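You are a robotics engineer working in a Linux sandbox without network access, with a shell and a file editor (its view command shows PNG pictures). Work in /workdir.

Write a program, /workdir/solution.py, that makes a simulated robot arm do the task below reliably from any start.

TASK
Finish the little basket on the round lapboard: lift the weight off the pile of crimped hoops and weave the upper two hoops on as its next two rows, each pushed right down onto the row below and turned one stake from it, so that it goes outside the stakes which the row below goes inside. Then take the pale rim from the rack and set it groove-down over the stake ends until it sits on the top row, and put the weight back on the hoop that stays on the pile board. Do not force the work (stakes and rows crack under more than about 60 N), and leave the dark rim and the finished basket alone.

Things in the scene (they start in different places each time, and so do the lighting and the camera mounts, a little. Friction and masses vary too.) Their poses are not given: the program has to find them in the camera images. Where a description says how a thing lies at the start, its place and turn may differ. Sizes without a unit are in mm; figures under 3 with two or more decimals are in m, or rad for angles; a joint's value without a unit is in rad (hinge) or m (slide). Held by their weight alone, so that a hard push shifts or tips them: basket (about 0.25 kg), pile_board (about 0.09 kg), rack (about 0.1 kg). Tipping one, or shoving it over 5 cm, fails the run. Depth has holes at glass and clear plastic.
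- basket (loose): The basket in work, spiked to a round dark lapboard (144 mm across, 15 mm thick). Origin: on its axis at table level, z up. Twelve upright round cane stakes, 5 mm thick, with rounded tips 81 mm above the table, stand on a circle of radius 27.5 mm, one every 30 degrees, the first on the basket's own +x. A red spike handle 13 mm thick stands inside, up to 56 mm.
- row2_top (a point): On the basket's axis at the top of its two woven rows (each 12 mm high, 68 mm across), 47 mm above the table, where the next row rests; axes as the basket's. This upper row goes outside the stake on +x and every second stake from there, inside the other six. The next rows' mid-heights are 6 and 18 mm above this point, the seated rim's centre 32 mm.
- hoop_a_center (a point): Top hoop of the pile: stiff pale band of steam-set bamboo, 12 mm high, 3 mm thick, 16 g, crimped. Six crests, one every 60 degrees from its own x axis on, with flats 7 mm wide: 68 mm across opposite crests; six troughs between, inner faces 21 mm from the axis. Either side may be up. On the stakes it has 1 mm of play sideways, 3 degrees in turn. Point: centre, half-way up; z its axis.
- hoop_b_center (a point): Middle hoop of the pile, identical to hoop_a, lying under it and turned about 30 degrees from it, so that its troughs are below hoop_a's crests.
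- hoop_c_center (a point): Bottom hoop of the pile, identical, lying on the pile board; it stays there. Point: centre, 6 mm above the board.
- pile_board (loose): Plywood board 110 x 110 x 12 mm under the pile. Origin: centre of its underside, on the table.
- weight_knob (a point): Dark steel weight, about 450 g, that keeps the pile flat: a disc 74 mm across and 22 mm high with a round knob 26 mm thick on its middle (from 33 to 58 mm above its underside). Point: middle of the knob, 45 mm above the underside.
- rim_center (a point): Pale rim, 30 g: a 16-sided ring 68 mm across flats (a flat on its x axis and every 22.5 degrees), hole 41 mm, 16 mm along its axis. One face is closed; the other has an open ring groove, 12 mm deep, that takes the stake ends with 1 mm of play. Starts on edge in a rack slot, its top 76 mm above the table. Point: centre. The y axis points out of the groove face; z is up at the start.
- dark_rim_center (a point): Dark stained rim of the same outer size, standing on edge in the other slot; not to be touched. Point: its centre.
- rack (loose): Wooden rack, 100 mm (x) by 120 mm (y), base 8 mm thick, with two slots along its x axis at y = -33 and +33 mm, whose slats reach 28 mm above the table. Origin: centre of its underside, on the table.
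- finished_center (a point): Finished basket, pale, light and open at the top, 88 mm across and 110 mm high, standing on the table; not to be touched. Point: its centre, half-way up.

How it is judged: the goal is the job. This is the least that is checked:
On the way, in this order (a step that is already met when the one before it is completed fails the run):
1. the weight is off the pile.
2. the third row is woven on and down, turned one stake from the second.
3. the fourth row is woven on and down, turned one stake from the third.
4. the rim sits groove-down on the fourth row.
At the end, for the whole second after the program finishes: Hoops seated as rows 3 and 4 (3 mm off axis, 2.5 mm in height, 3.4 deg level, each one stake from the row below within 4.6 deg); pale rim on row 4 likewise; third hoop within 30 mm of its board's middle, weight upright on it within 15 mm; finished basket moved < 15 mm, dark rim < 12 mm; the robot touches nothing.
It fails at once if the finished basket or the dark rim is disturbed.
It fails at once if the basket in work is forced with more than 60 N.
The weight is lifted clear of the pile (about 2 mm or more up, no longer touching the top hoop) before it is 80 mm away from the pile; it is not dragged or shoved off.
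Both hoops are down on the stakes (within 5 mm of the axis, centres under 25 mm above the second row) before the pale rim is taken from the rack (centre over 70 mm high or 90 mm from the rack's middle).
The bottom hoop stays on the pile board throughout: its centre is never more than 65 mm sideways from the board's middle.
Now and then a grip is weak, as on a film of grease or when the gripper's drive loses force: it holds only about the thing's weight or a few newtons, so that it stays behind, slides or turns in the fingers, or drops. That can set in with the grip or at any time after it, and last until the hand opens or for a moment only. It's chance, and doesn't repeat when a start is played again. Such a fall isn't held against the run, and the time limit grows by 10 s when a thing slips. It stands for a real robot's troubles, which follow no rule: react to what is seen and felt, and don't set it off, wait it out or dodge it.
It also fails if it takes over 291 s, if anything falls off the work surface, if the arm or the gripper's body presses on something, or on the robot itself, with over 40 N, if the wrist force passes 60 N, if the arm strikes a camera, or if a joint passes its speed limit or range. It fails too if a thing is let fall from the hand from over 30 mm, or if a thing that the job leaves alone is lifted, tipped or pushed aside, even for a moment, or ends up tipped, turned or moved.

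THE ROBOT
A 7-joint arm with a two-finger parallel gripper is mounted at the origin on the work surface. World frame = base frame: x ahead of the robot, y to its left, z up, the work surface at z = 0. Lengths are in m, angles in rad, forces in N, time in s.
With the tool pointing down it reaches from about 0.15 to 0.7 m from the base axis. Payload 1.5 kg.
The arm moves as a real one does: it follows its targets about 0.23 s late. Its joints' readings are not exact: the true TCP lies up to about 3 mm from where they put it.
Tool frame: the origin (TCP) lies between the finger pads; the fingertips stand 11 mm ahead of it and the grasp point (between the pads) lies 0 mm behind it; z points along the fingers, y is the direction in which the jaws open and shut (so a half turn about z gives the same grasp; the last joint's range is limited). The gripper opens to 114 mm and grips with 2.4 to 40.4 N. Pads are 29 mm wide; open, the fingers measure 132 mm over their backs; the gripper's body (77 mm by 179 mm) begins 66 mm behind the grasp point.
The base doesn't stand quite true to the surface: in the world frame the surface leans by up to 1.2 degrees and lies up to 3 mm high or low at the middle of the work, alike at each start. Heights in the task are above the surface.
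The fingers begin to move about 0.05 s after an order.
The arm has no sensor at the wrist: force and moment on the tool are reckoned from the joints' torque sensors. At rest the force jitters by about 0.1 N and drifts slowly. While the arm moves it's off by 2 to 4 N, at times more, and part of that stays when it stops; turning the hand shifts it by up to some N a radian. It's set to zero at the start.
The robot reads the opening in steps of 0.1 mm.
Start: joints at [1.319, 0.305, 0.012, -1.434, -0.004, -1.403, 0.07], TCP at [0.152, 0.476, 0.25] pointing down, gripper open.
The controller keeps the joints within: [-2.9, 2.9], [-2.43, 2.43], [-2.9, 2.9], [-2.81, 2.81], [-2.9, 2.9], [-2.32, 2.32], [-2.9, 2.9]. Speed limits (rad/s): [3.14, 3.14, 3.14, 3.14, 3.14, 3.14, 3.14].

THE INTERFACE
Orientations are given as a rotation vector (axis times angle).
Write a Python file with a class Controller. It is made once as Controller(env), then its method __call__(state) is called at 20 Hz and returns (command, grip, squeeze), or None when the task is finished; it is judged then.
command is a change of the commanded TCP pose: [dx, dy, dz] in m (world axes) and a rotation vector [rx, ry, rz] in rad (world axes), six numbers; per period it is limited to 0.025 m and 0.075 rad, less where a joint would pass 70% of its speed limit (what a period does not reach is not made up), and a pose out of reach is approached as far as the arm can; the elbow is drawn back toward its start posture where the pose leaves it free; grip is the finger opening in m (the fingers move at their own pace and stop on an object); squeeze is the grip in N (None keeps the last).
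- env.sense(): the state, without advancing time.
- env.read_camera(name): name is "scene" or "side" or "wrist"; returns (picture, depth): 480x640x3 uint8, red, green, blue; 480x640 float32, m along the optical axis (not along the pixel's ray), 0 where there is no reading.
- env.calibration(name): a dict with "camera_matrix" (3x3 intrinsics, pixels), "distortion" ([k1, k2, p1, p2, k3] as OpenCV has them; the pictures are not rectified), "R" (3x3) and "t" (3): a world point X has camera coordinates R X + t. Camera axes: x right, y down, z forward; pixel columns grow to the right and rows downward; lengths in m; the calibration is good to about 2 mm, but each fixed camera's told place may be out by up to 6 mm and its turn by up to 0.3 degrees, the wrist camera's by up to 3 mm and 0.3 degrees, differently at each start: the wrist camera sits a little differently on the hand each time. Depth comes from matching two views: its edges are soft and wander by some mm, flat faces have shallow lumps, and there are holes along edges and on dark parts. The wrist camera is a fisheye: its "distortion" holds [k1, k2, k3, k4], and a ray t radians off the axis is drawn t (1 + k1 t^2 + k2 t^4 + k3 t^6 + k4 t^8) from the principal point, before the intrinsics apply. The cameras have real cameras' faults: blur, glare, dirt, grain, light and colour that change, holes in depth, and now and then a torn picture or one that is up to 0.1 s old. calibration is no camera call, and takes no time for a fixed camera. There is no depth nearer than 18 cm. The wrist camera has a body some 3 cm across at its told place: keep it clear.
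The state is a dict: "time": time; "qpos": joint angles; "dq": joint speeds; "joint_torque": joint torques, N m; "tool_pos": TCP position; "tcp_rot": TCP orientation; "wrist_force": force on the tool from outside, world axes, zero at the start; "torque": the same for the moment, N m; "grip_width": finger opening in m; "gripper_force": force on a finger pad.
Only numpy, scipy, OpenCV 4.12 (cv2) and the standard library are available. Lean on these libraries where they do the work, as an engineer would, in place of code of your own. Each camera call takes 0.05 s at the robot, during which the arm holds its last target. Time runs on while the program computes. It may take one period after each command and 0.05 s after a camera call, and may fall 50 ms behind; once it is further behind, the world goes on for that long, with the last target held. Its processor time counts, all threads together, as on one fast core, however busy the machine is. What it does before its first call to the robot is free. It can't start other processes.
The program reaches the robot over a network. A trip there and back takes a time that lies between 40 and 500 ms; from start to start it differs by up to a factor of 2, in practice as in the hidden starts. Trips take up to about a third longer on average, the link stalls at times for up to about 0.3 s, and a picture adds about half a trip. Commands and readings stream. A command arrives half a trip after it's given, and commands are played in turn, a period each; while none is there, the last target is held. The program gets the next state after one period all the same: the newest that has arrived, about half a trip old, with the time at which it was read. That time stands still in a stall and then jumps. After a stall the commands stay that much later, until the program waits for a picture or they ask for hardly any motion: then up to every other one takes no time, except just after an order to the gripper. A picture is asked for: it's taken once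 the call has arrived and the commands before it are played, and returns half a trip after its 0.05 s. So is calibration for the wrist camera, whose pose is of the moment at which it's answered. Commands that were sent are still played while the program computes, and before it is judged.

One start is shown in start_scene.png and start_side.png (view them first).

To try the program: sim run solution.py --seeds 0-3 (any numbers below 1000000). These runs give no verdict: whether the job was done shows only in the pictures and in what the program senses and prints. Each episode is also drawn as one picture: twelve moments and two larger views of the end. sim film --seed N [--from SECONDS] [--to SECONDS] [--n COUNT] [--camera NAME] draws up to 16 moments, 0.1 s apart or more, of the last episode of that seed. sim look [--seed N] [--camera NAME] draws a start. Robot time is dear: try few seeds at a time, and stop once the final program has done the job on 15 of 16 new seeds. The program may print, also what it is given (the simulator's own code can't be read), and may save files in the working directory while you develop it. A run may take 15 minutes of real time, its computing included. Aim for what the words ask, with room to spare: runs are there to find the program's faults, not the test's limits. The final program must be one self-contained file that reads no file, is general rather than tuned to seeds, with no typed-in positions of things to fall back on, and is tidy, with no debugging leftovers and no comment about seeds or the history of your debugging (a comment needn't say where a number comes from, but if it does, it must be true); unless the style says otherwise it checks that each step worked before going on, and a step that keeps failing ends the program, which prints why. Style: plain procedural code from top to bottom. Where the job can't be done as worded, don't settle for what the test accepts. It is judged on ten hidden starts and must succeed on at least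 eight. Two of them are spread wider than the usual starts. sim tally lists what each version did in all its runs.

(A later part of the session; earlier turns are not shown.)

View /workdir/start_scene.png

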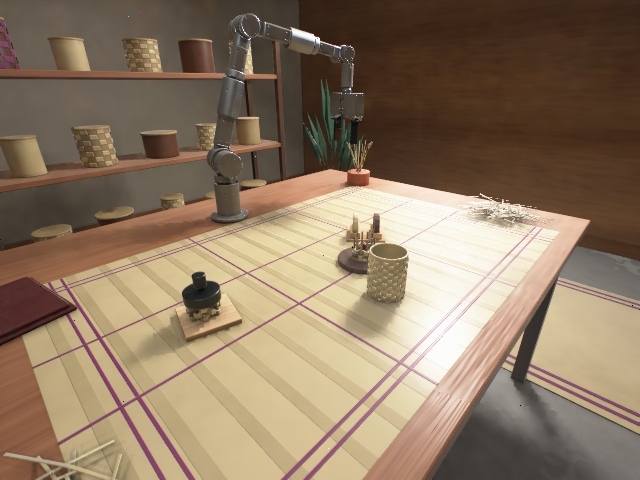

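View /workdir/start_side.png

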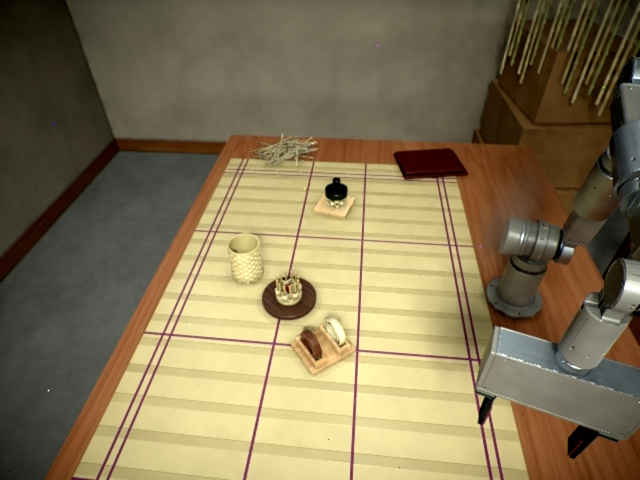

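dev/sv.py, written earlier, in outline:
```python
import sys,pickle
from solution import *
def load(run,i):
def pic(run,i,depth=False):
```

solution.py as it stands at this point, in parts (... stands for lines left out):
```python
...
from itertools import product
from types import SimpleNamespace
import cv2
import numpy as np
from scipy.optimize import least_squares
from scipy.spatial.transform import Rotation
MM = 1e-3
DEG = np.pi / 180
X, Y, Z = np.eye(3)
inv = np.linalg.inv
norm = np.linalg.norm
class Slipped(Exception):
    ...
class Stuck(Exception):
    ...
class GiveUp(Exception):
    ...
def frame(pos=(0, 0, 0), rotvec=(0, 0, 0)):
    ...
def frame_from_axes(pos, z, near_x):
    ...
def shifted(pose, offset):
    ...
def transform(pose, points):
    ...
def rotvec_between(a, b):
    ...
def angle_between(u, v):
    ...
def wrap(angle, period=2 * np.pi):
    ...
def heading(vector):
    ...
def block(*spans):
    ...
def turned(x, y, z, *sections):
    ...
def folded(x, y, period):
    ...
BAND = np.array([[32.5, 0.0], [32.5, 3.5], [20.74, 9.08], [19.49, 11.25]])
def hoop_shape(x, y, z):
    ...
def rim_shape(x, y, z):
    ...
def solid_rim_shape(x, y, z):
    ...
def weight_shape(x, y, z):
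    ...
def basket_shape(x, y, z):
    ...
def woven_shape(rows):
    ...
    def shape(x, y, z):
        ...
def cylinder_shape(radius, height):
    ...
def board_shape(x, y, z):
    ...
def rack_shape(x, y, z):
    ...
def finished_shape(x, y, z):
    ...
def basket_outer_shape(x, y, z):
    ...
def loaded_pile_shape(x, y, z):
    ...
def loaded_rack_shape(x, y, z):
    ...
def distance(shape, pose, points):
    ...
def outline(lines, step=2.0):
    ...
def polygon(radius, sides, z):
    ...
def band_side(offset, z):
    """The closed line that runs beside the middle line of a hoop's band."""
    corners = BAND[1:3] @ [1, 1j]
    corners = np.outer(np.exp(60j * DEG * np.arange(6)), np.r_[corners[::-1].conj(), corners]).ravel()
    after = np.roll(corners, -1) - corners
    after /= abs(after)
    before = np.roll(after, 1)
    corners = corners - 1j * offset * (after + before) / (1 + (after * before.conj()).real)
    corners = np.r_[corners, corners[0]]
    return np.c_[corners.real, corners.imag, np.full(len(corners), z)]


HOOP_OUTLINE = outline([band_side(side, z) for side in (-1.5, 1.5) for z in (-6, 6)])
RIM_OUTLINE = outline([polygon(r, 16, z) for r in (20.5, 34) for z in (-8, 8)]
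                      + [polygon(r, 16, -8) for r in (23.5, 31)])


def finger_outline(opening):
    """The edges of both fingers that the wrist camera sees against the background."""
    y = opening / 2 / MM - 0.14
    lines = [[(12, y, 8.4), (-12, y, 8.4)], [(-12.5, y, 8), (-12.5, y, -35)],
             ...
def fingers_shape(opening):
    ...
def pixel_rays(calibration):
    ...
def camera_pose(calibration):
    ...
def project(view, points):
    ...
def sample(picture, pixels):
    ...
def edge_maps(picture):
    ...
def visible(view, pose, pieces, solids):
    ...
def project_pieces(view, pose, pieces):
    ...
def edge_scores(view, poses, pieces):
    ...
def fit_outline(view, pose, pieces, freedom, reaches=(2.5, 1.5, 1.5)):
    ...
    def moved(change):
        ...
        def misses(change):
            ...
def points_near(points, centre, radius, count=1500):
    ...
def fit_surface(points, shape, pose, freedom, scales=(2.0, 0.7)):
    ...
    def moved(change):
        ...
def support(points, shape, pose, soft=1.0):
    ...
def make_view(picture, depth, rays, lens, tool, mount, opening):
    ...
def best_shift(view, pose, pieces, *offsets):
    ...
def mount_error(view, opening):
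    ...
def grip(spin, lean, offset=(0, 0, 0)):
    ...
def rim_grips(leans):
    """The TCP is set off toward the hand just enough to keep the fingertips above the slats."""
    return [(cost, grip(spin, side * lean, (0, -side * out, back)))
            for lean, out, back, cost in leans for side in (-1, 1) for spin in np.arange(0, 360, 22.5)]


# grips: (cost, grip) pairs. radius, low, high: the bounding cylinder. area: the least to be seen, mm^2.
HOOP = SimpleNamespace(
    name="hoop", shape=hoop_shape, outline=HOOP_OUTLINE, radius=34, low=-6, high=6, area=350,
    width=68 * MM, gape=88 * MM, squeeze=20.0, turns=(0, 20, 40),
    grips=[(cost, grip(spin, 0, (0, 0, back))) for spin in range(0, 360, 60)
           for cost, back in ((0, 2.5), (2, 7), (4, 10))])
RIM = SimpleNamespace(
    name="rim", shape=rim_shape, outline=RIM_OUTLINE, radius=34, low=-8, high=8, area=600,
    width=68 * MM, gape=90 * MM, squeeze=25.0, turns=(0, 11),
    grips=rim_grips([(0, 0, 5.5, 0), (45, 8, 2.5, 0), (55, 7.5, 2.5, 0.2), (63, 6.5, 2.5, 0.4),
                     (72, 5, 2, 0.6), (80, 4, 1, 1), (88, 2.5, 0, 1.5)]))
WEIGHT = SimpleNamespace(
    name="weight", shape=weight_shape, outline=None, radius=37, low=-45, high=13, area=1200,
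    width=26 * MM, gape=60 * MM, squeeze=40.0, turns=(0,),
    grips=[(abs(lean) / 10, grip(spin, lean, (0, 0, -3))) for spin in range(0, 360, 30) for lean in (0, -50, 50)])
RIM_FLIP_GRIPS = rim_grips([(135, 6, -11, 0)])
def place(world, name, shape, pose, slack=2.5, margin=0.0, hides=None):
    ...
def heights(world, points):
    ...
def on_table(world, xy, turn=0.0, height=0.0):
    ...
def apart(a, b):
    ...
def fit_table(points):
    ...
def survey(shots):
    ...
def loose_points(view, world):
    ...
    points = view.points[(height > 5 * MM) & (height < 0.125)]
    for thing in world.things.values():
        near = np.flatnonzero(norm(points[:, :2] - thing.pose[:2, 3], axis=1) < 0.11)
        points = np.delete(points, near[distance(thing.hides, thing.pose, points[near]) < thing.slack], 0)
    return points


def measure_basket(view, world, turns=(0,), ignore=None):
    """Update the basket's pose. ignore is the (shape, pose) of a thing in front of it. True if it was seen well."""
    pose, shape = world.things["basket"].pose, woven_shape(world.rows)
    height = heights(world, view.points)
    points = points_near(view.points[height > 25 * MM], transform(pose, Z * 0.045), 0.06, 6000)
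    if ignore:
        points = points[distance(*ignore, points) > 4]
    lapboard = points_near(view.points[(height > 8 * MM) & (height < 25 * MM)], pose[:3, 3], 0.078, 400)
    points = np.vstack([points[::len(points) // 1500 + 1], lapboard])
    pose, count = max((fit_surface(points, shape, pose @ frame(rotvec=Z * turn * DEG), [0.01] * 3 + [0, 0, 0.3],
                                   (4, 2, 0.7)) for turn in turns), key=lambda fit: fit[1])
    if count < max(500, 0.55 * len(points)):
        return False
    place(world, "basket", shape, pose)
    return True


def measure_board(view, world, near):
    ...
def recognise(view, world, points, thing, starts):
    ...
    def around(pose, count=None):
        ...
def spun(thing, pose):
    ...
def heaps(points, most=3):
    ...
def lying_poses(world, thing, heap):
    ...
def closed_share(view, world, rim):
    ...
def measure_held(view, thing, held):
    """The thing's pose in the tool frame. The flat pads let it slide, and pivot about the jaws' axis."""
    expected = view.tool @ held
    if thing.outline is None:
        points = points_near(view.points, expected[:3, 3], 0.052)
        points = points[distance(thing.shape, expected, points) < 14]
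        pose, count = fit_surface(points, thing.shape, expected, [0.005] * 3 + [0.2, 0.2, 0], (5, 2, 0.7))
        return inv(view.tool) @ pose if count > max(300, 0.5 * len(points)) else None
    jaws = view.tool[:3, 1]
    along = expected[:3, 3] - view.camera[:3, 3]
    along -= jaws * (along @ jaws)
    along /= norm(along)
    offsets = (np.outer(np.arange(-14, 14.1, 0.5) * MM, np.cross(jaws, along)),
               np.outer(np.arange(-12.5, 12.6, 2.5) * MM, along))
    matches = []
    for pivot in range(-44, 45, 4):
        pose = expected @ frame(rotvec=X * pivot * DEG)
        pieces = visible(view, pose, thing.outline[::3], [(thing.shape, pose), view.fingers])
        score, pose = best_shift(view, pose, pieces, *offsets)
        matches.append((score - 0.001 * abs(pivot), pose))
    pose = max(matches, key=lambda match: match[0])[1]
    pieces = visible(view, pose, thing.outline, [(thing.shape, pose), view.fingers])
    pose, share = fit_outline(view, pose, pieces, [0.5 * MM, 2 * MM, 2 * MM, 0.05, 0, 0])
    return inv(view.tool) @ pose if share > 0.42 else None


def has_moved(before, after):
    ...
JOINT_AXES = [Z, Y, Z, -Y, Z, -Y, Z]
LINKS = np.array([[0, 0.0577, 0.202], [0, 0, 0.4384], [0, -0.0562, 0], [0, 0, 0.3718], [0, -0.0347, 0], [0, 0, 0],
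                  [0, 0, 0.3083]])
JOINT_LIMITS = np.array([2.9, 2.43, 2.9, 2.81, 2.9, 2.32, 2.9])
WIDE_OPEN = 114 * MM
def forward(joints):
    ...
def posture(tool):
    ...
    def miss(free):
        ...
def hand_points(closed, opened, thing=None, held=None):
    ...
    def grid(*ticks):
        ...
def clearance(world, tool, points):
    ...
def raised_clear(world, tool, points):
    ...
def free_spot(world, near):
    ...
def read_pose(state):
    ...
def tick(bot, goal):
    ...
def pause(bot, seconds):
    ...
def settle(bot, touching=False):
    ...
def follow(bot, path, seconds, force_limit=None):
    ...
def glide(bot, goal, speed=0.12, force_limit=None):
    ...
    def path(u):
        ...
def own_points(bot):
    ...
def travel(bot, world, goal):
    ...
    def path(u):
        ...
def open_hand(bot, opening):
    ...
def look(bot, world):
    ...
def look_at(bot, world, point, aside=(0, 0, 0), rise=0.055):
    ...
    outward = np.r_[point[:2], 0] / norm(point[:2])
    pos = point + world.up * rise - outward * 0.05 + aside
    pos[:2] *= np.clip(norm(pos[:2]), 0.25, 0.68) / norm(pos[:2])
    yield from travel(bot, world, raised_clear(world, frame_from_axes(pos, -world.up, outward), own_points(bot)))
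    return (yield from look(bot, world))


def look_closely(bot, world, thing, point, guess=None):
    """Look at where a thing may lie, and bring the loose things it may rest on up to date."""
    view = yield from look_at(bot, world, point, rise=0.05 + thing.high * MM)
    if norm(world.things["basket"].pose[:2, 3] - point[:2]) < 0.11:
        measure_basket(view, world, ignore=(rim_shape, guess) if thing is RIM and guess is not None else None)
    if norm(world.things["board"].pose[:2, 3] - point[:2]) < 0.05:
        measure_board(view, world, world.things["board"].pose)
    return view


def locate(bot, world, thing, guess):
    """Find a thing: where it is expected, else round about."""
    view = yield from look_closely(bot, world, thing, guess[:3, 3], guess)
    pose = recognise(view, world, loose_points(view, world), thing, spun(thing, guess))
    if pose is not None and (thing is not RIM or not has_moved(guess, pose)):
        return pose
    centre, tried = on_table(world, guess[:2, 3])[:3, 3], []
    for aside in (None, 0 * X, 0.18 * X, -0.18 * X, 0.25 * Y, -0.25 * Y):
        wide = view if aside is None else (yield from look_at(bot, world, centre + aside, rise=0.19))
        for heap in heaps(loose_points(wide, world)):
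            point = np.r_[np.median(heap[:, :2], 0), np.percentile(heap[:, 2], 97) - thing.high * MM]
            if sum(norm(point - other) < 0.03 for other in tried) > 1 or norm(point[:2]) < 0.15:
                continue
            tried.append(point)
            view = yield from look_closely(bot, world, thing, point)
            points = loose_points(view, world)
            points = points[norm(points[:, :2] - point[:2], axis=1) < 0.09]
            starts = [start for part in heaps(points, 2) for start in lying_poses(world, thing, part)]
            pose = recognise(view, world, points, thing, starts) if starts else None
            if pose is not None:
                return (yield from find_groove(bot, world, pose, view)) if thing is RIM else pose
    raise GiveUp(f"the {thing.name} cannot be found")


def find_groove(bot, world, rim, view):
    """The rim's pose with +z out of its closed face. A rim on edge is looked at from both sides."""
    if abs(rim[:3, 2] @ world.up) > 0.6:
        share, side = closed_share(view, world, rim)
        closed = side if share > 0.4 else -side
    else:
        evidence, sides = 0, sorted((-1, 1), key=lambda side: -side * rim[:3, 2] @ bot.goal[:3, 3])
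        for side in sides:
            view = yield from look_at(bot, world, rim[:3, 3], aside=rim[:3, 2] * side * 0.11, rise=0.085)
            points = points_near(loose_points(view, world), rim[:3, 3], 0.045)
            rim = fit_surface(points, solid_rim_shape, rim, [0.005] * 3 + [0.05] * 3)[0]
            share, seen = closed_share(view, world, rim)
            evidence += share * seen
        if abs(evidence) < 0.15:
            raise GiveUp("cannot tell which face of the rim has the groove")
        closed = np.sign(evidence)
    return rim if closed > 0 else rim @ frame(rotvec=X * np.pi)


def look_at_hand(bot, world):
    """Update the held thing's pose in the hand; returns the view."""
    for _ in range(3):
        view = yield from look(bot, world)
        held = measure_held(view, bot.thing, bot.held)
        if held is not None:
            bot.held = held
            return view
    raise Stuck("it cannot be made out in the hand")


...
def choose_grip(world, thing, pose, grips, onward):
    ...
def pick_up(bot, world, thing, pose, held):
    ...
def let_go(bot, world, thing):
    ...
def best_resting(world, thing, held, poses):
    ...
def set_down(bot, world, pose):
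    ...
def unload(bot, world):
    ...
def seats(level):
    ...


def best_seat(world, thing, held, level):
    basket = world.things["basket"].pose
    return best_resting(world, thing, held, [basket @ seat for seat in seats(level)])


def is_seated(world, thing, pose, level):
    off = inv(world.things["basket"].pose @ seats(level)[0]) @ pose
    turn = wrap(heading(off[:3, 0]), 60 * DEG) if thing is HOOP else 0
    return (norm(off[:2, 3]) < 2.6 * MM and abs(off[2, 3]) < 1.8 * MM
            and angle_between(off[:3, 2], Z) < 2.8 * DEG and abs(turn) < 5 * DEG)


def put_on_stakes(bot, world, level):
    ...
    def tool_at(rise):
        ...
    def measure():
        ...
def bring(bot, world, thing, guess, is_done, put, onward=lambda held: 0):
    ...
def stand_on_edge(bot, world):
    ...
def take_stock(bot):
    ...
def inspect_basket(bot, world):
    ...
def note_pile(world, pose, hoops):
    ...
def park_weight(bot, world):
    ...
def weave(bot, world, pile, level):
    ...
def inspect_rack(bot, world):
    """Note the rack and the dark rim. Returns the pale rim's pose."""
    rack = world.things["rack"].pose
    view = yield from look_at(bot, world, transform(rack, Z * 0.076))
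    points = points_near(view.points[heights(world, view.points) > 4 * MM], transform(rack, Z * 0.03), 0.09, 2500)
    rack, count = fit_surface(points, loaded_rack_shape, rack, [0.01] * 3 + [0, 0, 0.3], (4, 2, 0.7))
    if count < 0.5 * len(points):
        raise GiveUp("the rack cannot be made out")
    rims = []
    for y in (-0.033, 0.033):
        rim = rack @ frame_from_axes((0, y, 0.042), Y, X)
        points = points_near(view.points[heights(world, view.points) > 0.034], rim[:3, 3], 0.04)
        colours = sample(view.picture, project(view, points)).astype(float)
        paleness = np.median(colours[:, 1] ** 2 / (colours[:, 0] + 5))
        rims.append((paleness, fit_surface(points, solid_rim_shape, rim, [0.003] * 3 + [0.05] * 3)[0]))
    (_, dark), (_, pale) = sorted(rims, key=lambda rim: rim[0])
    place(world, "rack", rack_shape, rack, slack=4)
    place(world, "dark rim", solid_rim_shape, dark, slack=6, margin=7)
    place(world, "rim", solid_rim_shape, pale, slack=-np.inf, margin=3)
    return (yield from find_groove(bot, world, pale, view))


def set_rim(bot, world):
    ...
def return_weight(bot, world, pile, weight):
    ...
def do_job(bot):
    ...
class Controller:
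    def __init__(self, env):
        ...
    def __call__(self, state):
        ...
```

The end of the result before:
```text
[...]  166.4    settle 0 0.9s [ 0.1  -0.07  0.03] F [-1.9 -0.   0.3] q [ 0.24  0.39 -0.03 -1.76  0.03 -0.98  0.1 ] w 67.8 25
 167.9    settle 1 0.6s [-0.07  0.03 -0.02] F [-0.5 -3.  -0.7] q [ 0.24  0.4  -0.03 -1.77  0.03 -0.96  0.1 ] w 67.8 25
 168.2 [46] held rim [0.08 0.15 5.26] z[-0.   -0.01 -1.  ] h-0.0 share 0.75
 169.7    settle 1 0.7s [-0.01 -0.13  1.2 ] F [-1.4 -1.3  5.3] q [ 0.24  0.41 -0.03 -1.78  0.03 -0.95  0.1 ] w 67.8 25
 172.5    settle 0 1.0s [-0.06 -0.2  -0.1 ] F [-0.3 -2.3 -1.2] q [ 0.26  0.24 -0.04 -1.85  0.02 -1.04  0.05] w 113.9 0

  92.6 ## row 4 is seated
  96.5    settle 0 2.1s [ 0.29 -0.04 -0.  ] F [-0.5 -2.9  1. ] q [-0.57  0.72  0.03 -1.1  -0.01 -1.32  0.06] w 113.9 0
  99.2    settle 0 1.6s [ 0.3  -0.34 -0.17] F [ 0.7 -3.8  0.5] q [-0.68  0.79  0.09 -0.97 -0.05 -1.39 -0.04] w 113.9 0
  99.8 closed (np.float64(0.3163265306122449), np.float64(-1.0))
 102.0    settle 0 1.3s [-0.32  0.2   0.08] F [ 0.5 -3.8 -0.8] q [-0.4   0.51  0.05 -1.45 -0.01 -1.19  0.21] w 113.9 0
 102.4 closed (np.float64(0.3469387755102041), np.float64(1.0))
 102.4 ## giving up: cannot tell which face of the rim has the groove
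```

```bash
cd /workdir; ls data/r_1986471 | sort -n | tail -3; python3 dev/sv.py 2004817 24 25 25d 28 29 29d 30 31 35d; cp m.png m2.png; python3 dev/sv.py 1986471 23 24 25 23d 24d 25d
```

View /workdir/m2.png

View /workdir/m.png

```text
22.pkl
23.pkl
24.pkl
Traceback (most recent call last):
  File "/workdir/dev/sv.py", line 25, in <module>
    T=[pic(sys.argv[1],int(x.rstrip('d')),x.endswith('d')) for x in sys.argv[2:]]; T+=[T[0]*0]*(-len(T)%3)
       ~~~^^^^^^^^^^^^^^^^^^^^^^^^^^^^^^^^^^^^^^^^^^^^^^^^
  File "/workdir/dev/sv.py", line 11, in pic
    v,d=load(run,i); p=v.picture[...,::-1]; S=2
        ~~~~^^^^^^^
  File "/workdir/dev/sv.py", line 7, in load
    d=pickle.load(open(f'/workdir/data/r_{run}/{i}.pkl','rb'))
                  ~~~~^^^^^^^^^^^^^^^^^^^^^^^^^^^^^^^^^^^^^^^
FileNotFoundError: [Errno 2] No such file or directory: '/workdir/data/r_1986471/25.pkl'
```

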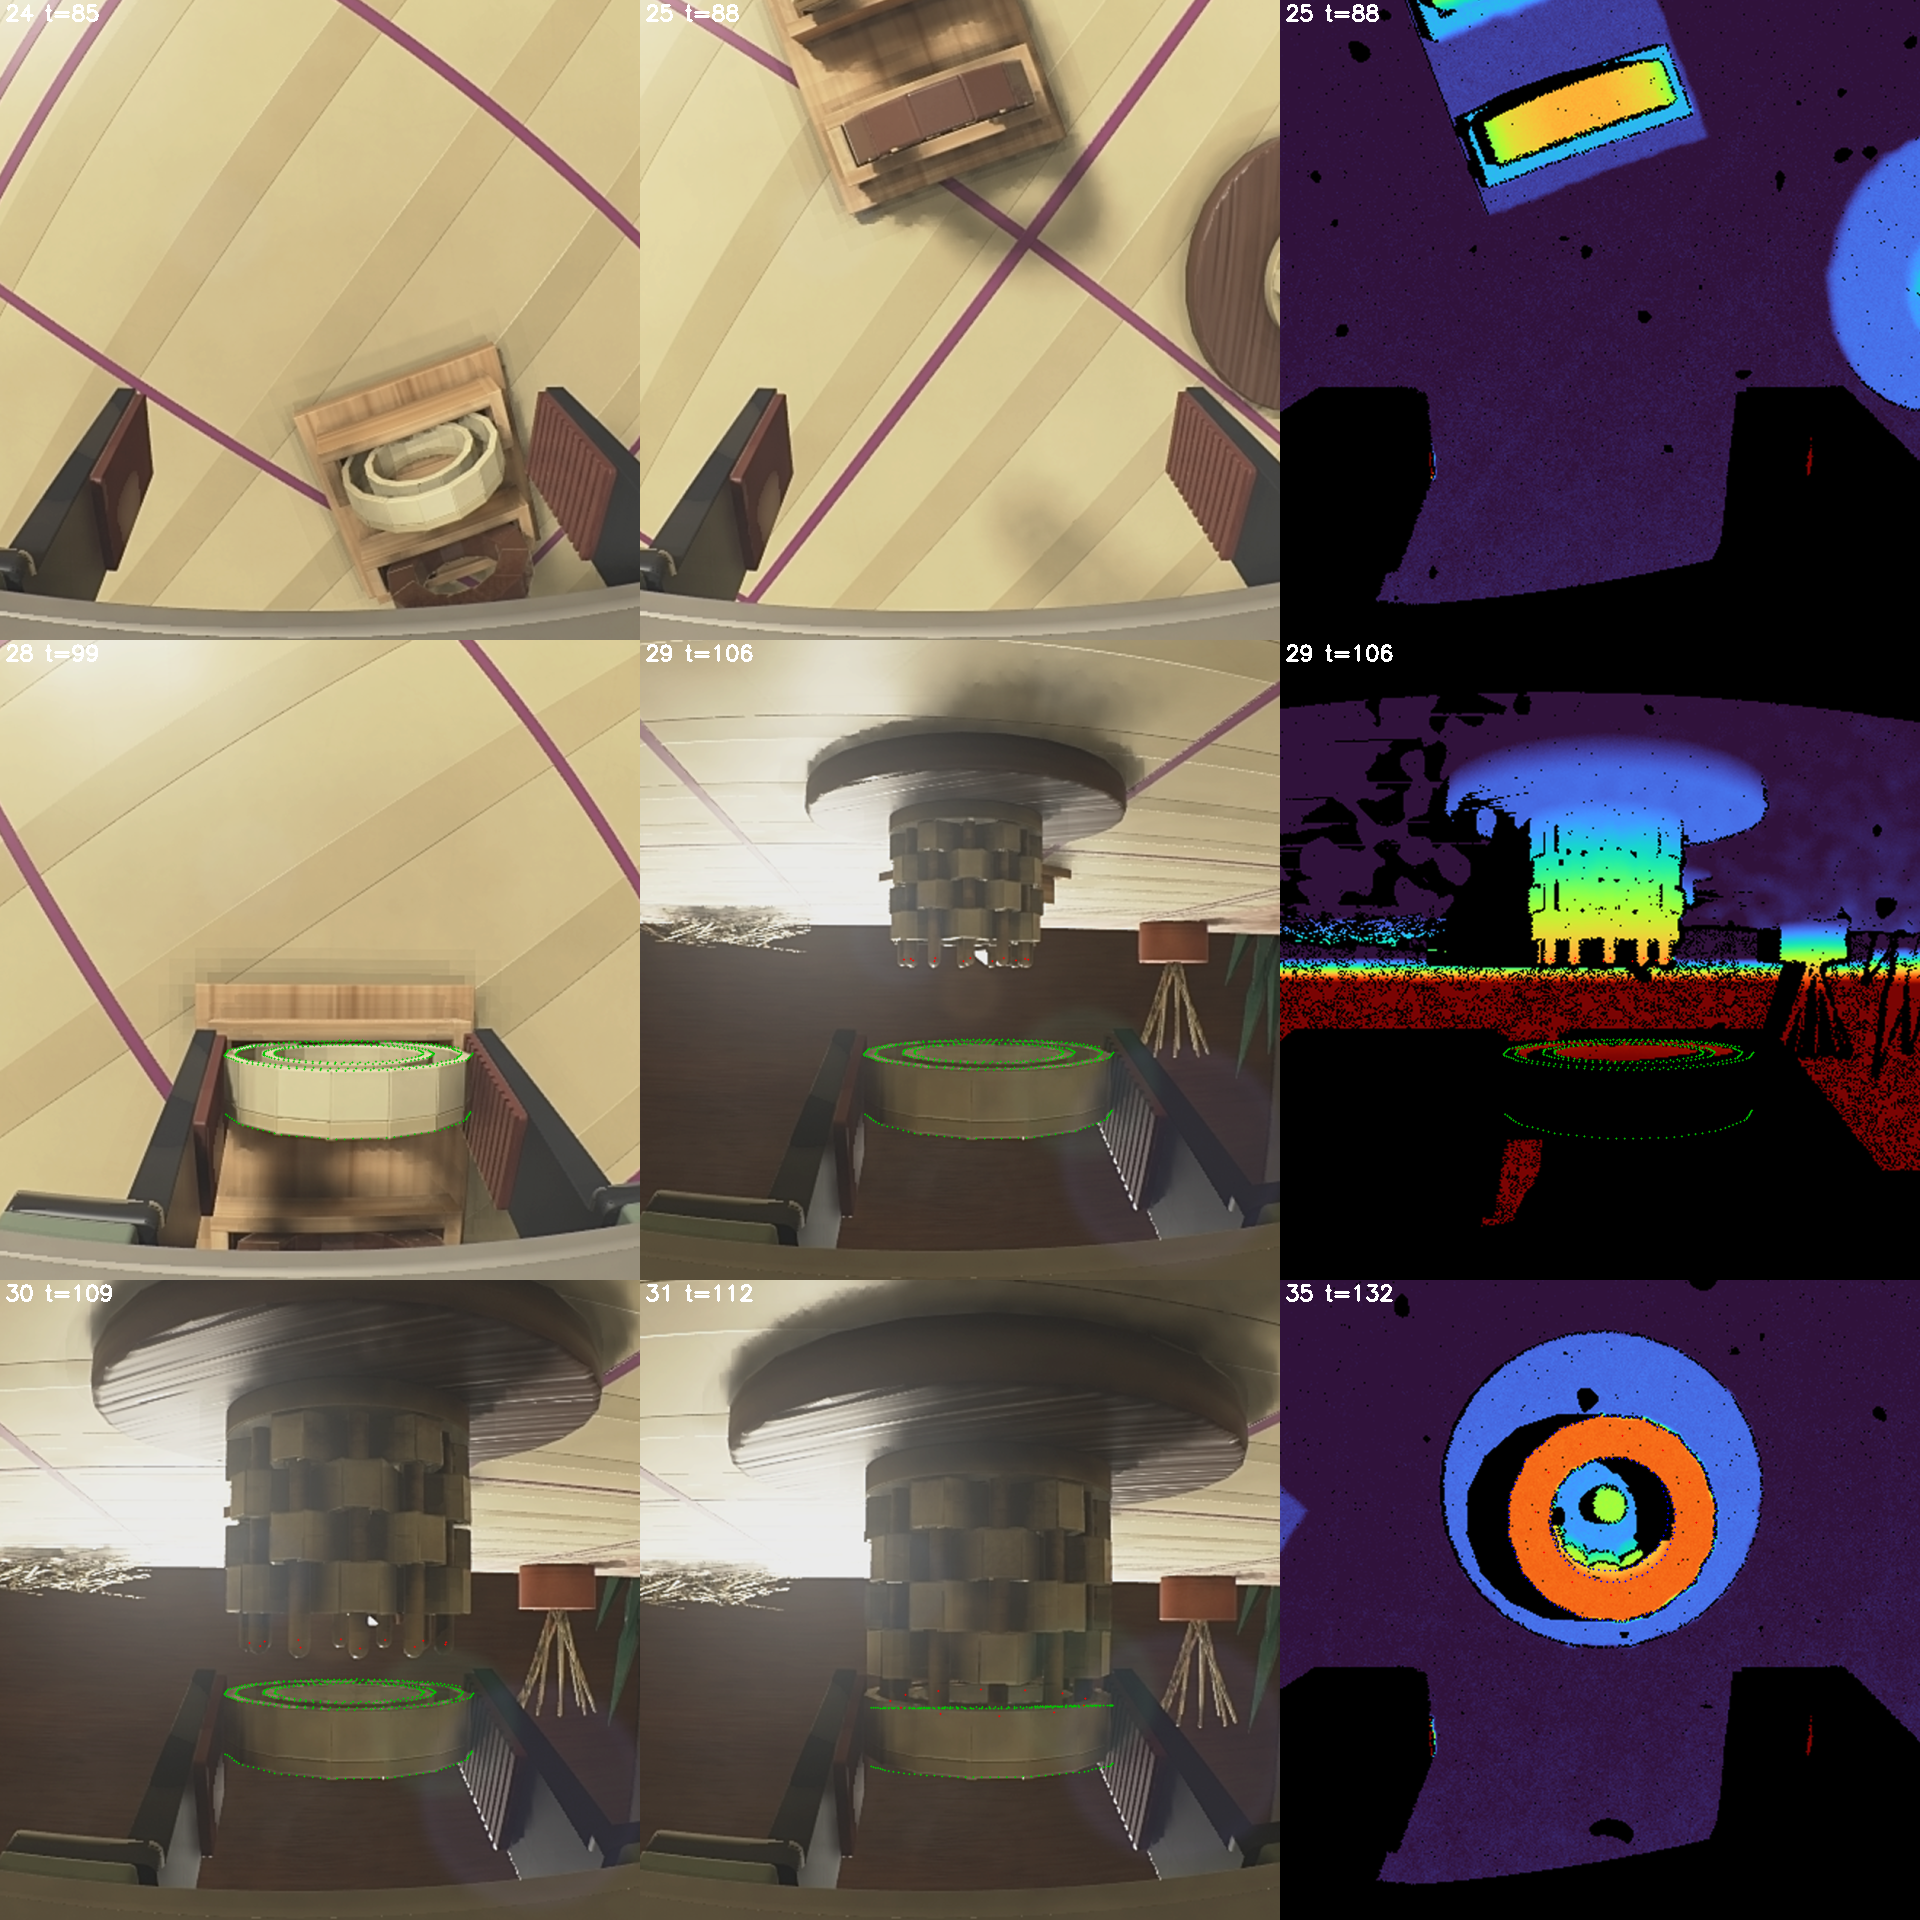

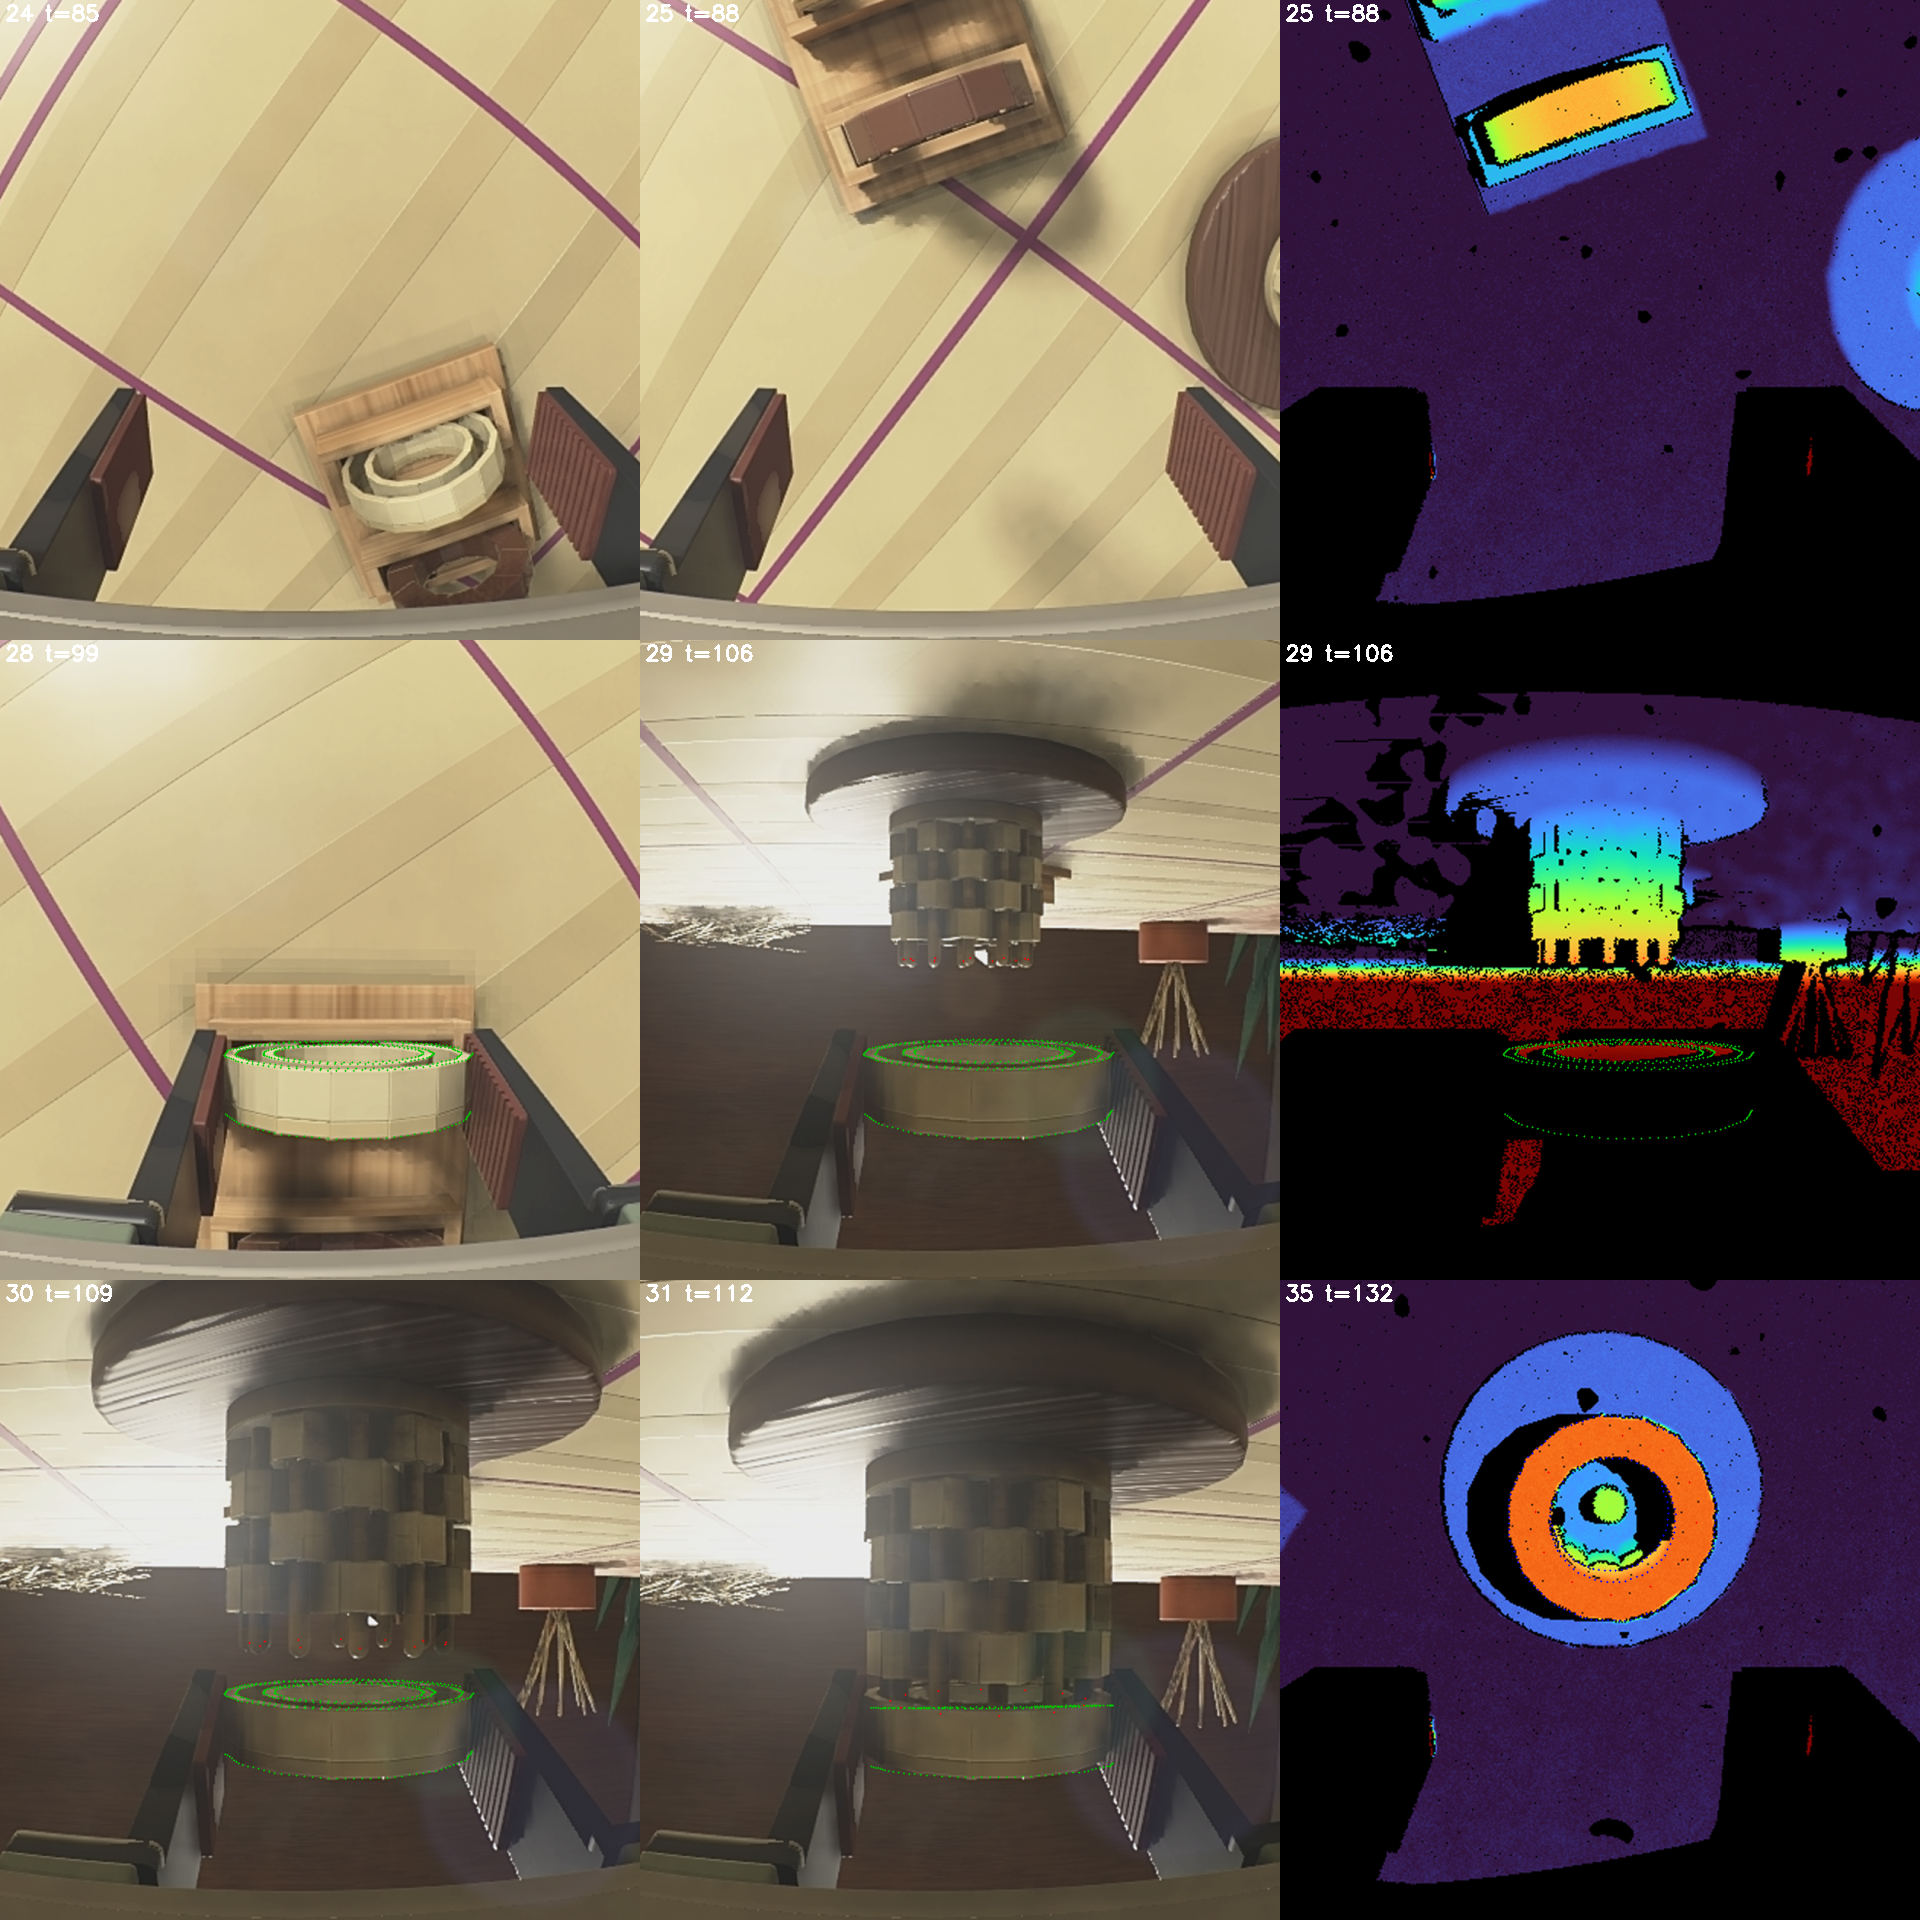

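```bash
cd /workdir; python3 - <<'E'
s=open('solution.py').read()
def rep(a,b):
    global s
    assert s.count(a)==1,(s.count(a),a); s=s.replace(a,b)
rep('''                      + [polygon(r, 16, -8) for r in (23.5, 31)])''','''                      + [polygon(r, 16, -8) for r in (23.5, 31)]
                      + list(zip(polygon(34, 16, -7)[1:], polygon(34, 16, 7)[1:])) * 2)''')
rep("matches.append((score - 0.001 * abs(pivot), pose))","""change = abs(pivot) / 4 + norm(pose[:3, 3] - expected[:3, 3]) / (2 * MM)
        matches.append((score - 0.015 * min(change, 4), pose))""")
rep("high=8, area=600","high=8, area=350")
rep('''def measure_basket(view, world, turns=(0,), ignore=None):
    """Update the basket's pose. ignore is the (shape, pose) of a thing in front of it. True if it was seen well."""''',
'''def measure_basket(view, world, turns=(0,), ignore=None, covered=False):
    """Update the basket's pose; True if it was seen well.

    ignore is the (shape, pose) of a thing in front of it. If the rim covers it, only its height is taken.
    """''')
rep('''    pose, count = max((fit_surface(points, shape, pose @ frame(rotvec=Z * turn * DEG), [0.01] * 3 + [0, 0, 0.3],
                                   (4, 2, 0.7)) for turn in turns), key=lambda fit: fit[1])
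    if count < max(500, 0.55 * len(points)):
''','''    points, freedom = (lapboard, [0, 0, 0.01, 0, 0, 0]) if covered else (points, [0.01] * 3 + [0, 0, 0.3])
    pose, count = max((fit_surface(points, shape, pose @ frame(rotvec=Z * turn * DEG), freedom, (4, 2, 0.7))
                       for turn in turns), key=lambda fit: fit[1])
    if count < max(200 if covered else 500, 0.55 * len(points)):
''')
rep('''def look_closely(bot, world, thing, point, guess=None):''','''def look_closely(bot, world, thing, pose):''')
rep('''    view = yield from look_at(bot, world, point, rise=0.05 + thing.high * MM)
    if norm(world.things["basket"].pose[:2, 3] - point[:2]) < 0.11:
        measure_basket(view, world, ignore=(rim_shape, guess) if thing is RIM and guess is not None else None)
    if norm(world.things["board"].pose[:2, 3] - point[:2]) < 0.05:
''','''    view = yield from look_at(bot, world, pose[:3, 3], rise=0.05 + thing.high * MM)
    from_basket = apart(world.things["basket"].pose, pose)
    if from_basket < 0.11:
        measure_basket(view, world, ignore=(thing.shape, pose), covered=thing is RIM and from_basket < 0.03)
    if apart(world.things["board"].pose, pose) < 0.05:
''')
rep("look_closely(bot, world, thing, guess[:3, 3], guess)","look_closely(bot, world, thing, guess)")
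rep("look_closely(bot, world, thing, point)\n","look_closely(bot, world, thing, frame(point))\n")
rep("norm(off[:2, 3]) < 2.6 * MM and","norm(off[:2, 3]) < (2.6 if thing is HOOP else 6) * MM and")
rep('''def is_seated(world, thing, pose, level):
''','''def is_seated(world, thing, pose, level):
    """The rim hides the basket's axis, but it cannot lie level at this height unless the stakes are in its groove."""
''')
a=s.index("def find_groove"); b=s.index("def look_at_hand")
s=s[:a]+'''def face_view(bot, world, rim, side):
    """(effort, tool pose) from which the camera sees one face of a rim that stands on edge."""
    out = rim[:3, 2] * side
    views = []
    for x in (out, np.cross(world.up, out), np.cross(out, world.up)):
        tool = frame_from_axes((0, 0, 0), -world.up, x)
        tool = shifted(tool, rim[:3, 3] + out * 0.115 + world.up * 0.215 - transform(tool, bot.mount[:3, 3]))
        tool = raised_clear(world, tool, own_points(bot))
        views.append((posture(tool)[1] + norm(rotvec_between(bot.goal, tool)), tool))
    return min(views, key=lambda view: view[0])


def find_groove(bot, world, rim, view):
    """The rim's pose with +z out of its closed face. A rim on edge is looked at from one side, then the other."""
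    if abs(rim[:3, 2] @ world.up) > 0.6:
        share, side = closed_share(view, world, rim)
        evidence = side * (share - 0.5)
    else:
        evidence = 0
        place(world, "rim", solid_rim_shape, rim, margin=3)
        views = sorted((face_view(bot, world, rim, side) for side in (-1, 1)), key=lambda view: view[0])
        for effort, tool in views:
            if effort == np.inf or abs(evidence) > 0.2:
                break
            yield from travel(bot, world, tool)
            view = yield from look(bot, world)
            points = points_near(view.points[heights(world, view.points) > heights(world, rim[:3, 3]) - 8 * MM],
                                 rim[:3, 3], 0.04)
            rim = fit_surface(points, solid_rim_shape, rim, [0.005] * 3 + [0.05] * 3)[0]
            share, side = closed_share(view, world, rim)
            evidence += side * (share - 0.5)
        del world.things["rim"]
    if abs(evidence) < 0.1:
        raise GiveUp("cannot tell which face of the rim has the groove")
    return rim if evidence > 0 else rim @ frame(rotvec=X * np.pi)


'''+s[b:]
rep('''    place(world, "rim", solid_rim_shape, pale, slack=-np.inf, margin=3)
''','')
open('solution.py','w').write(s)
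E
cat > dev/t6.py <<'E'
from sv import *
import glob,os,time
for run in sys.argv[1:]:
  exp=None
  for i in range(len(glob.glob(f'data/r_{run}/*.pkl'))):
    d=pickle.load(open(f'/workdir/data/r_{run}/{i}.pkl','rb'))
    for kind,name,P,prior in d['marks']:
      if kind=='held' and name=='rim':
        v,d=load(run,i)
        if exp is None: exp=prior; print('expected',exp[:3,3]/MM,exp[:3,2])
        t=time.time(); r=measure_held(v,RIM,exp); print(i,None if r is None else (r[:3,3]/MM,r[:3,2]),round(time.time()-t,2))
      elif kind=='rec': exp=None
E
python3 dev/t6.py 1994848 2004817 | head -32;  python3 dev/sv.py 1986471 22 23 24 22d 23d 24d
```

View /workdir/m.png

```text
expected [3.89 0.   7.42] [ 0.71  0.   -0.71]
36 (array([3.8 , 0.09, 6.95]), array([ 0.73,  0.  , -0.68])) 0.16
37 (array([ 3.54, -0.15,  6.83]), array([ 0.7 , -0.  , -0.71])) 0.15
38 (array([ 3.2 , -0.06,  7.38]), array([ 0.71,  0.  , -0.71])) 0.15
39 (array([ 3.59, -0.24,  6.54]), array([ 0.72,  0.  , -0.69])) 0.15
expected [0.36 0.   5.37] [-0.95  0.   -0.31]
28 (array([1.14, 0.5 , 5.45]), array([-0.95,  0.  , -0.31])) 0.19
29 (array([1.81, 0.2 , 4.65]), array([-0.95, -0.  , -0.31])) 0.19
30 (array([2.14, 0.15, 4.11]), array([-0.95,  0.  , -0.31])) 0.19
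31 (array([1.52, 0.27, 4.95]), array([-0.95,  0.  , -0.31])) 0.19
32 (array([1.98, 0.06, 4.34]), array([-0.95,  0.  , -0.31])) 0.19
33 (array([2.33, 0.27, 3.77]), array([-0.95,  0.  , -0.31])) 0.19
34 (array([1.44, 0.38, 5.15]), array([-0.95,  0.  , -0.31])) 0.19
expected [ 0.  -0.   5.5] [ 0. -0. -1.]
37 (array([0.23, 0.04, 5.25]), array([-0.  , -0.01, -1.  ])) 0.17
38 (array([0.34, 0.1 , 4.87]), array([ 0.,  0., -1.])) 0.17
39 (array([0.27, 0.02, 5.15]), array([-0.  , -0.01, -1.  ])) 0.17
40 (array([0.27, 0.02, 5.15]), array([ 0.  , -0.01, -1.  ])) 0.17
expected [ 0.  -0.   5.5] [ 0. -0. -1.]
43 (array([0.11, 0.13, 5.19]), array([-0., -0., -1.])) 0.17
44 (array([0.17, 0.1 , 4.97]), array([-0., -0., -1.])) 0.17
45 (array([0.07, 0.12, 5.26]), array([-0.  , -0.01, -1.  ])) 0.15
46 (array([0.11, 0.13, 5.2 ]), array([-0.  , -0.01, -1.  ])) 0.18
expected [ 0.  -0.   5.5] [ 0. -0. -1.]
49 (array([0.18, 0.09, 5.42]), array([ 0.,  0., -1.])) 0.18
50 (array([0.32, 0.08, 4.98]), array([-0.  , -0.01, -1.  ])) 0.17
51 (array([0.22, 0.11, 5.3 ]), array([-0.  , -0.01, -1.  ])) 0.16
52 (array([0.2 , 0.12, 5.31]), array([ 0., -0., -1.])) 0.15
expected [ 0.  -0.   5.5] [ 0. -0. -1.]
55 (array([0.45, 0.15, 5.2 ]), array([-0.  ,  0.01, -1.  ])) 0.16
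56 (array([0.48, 0.15, 5.  ]), array([-0.  ,  0.01, -1.  ])) 0.15
57 (array([0.47, 0.17, 5.22]), array([-0.  ,  0.01, -1.  ])) 0.16
```

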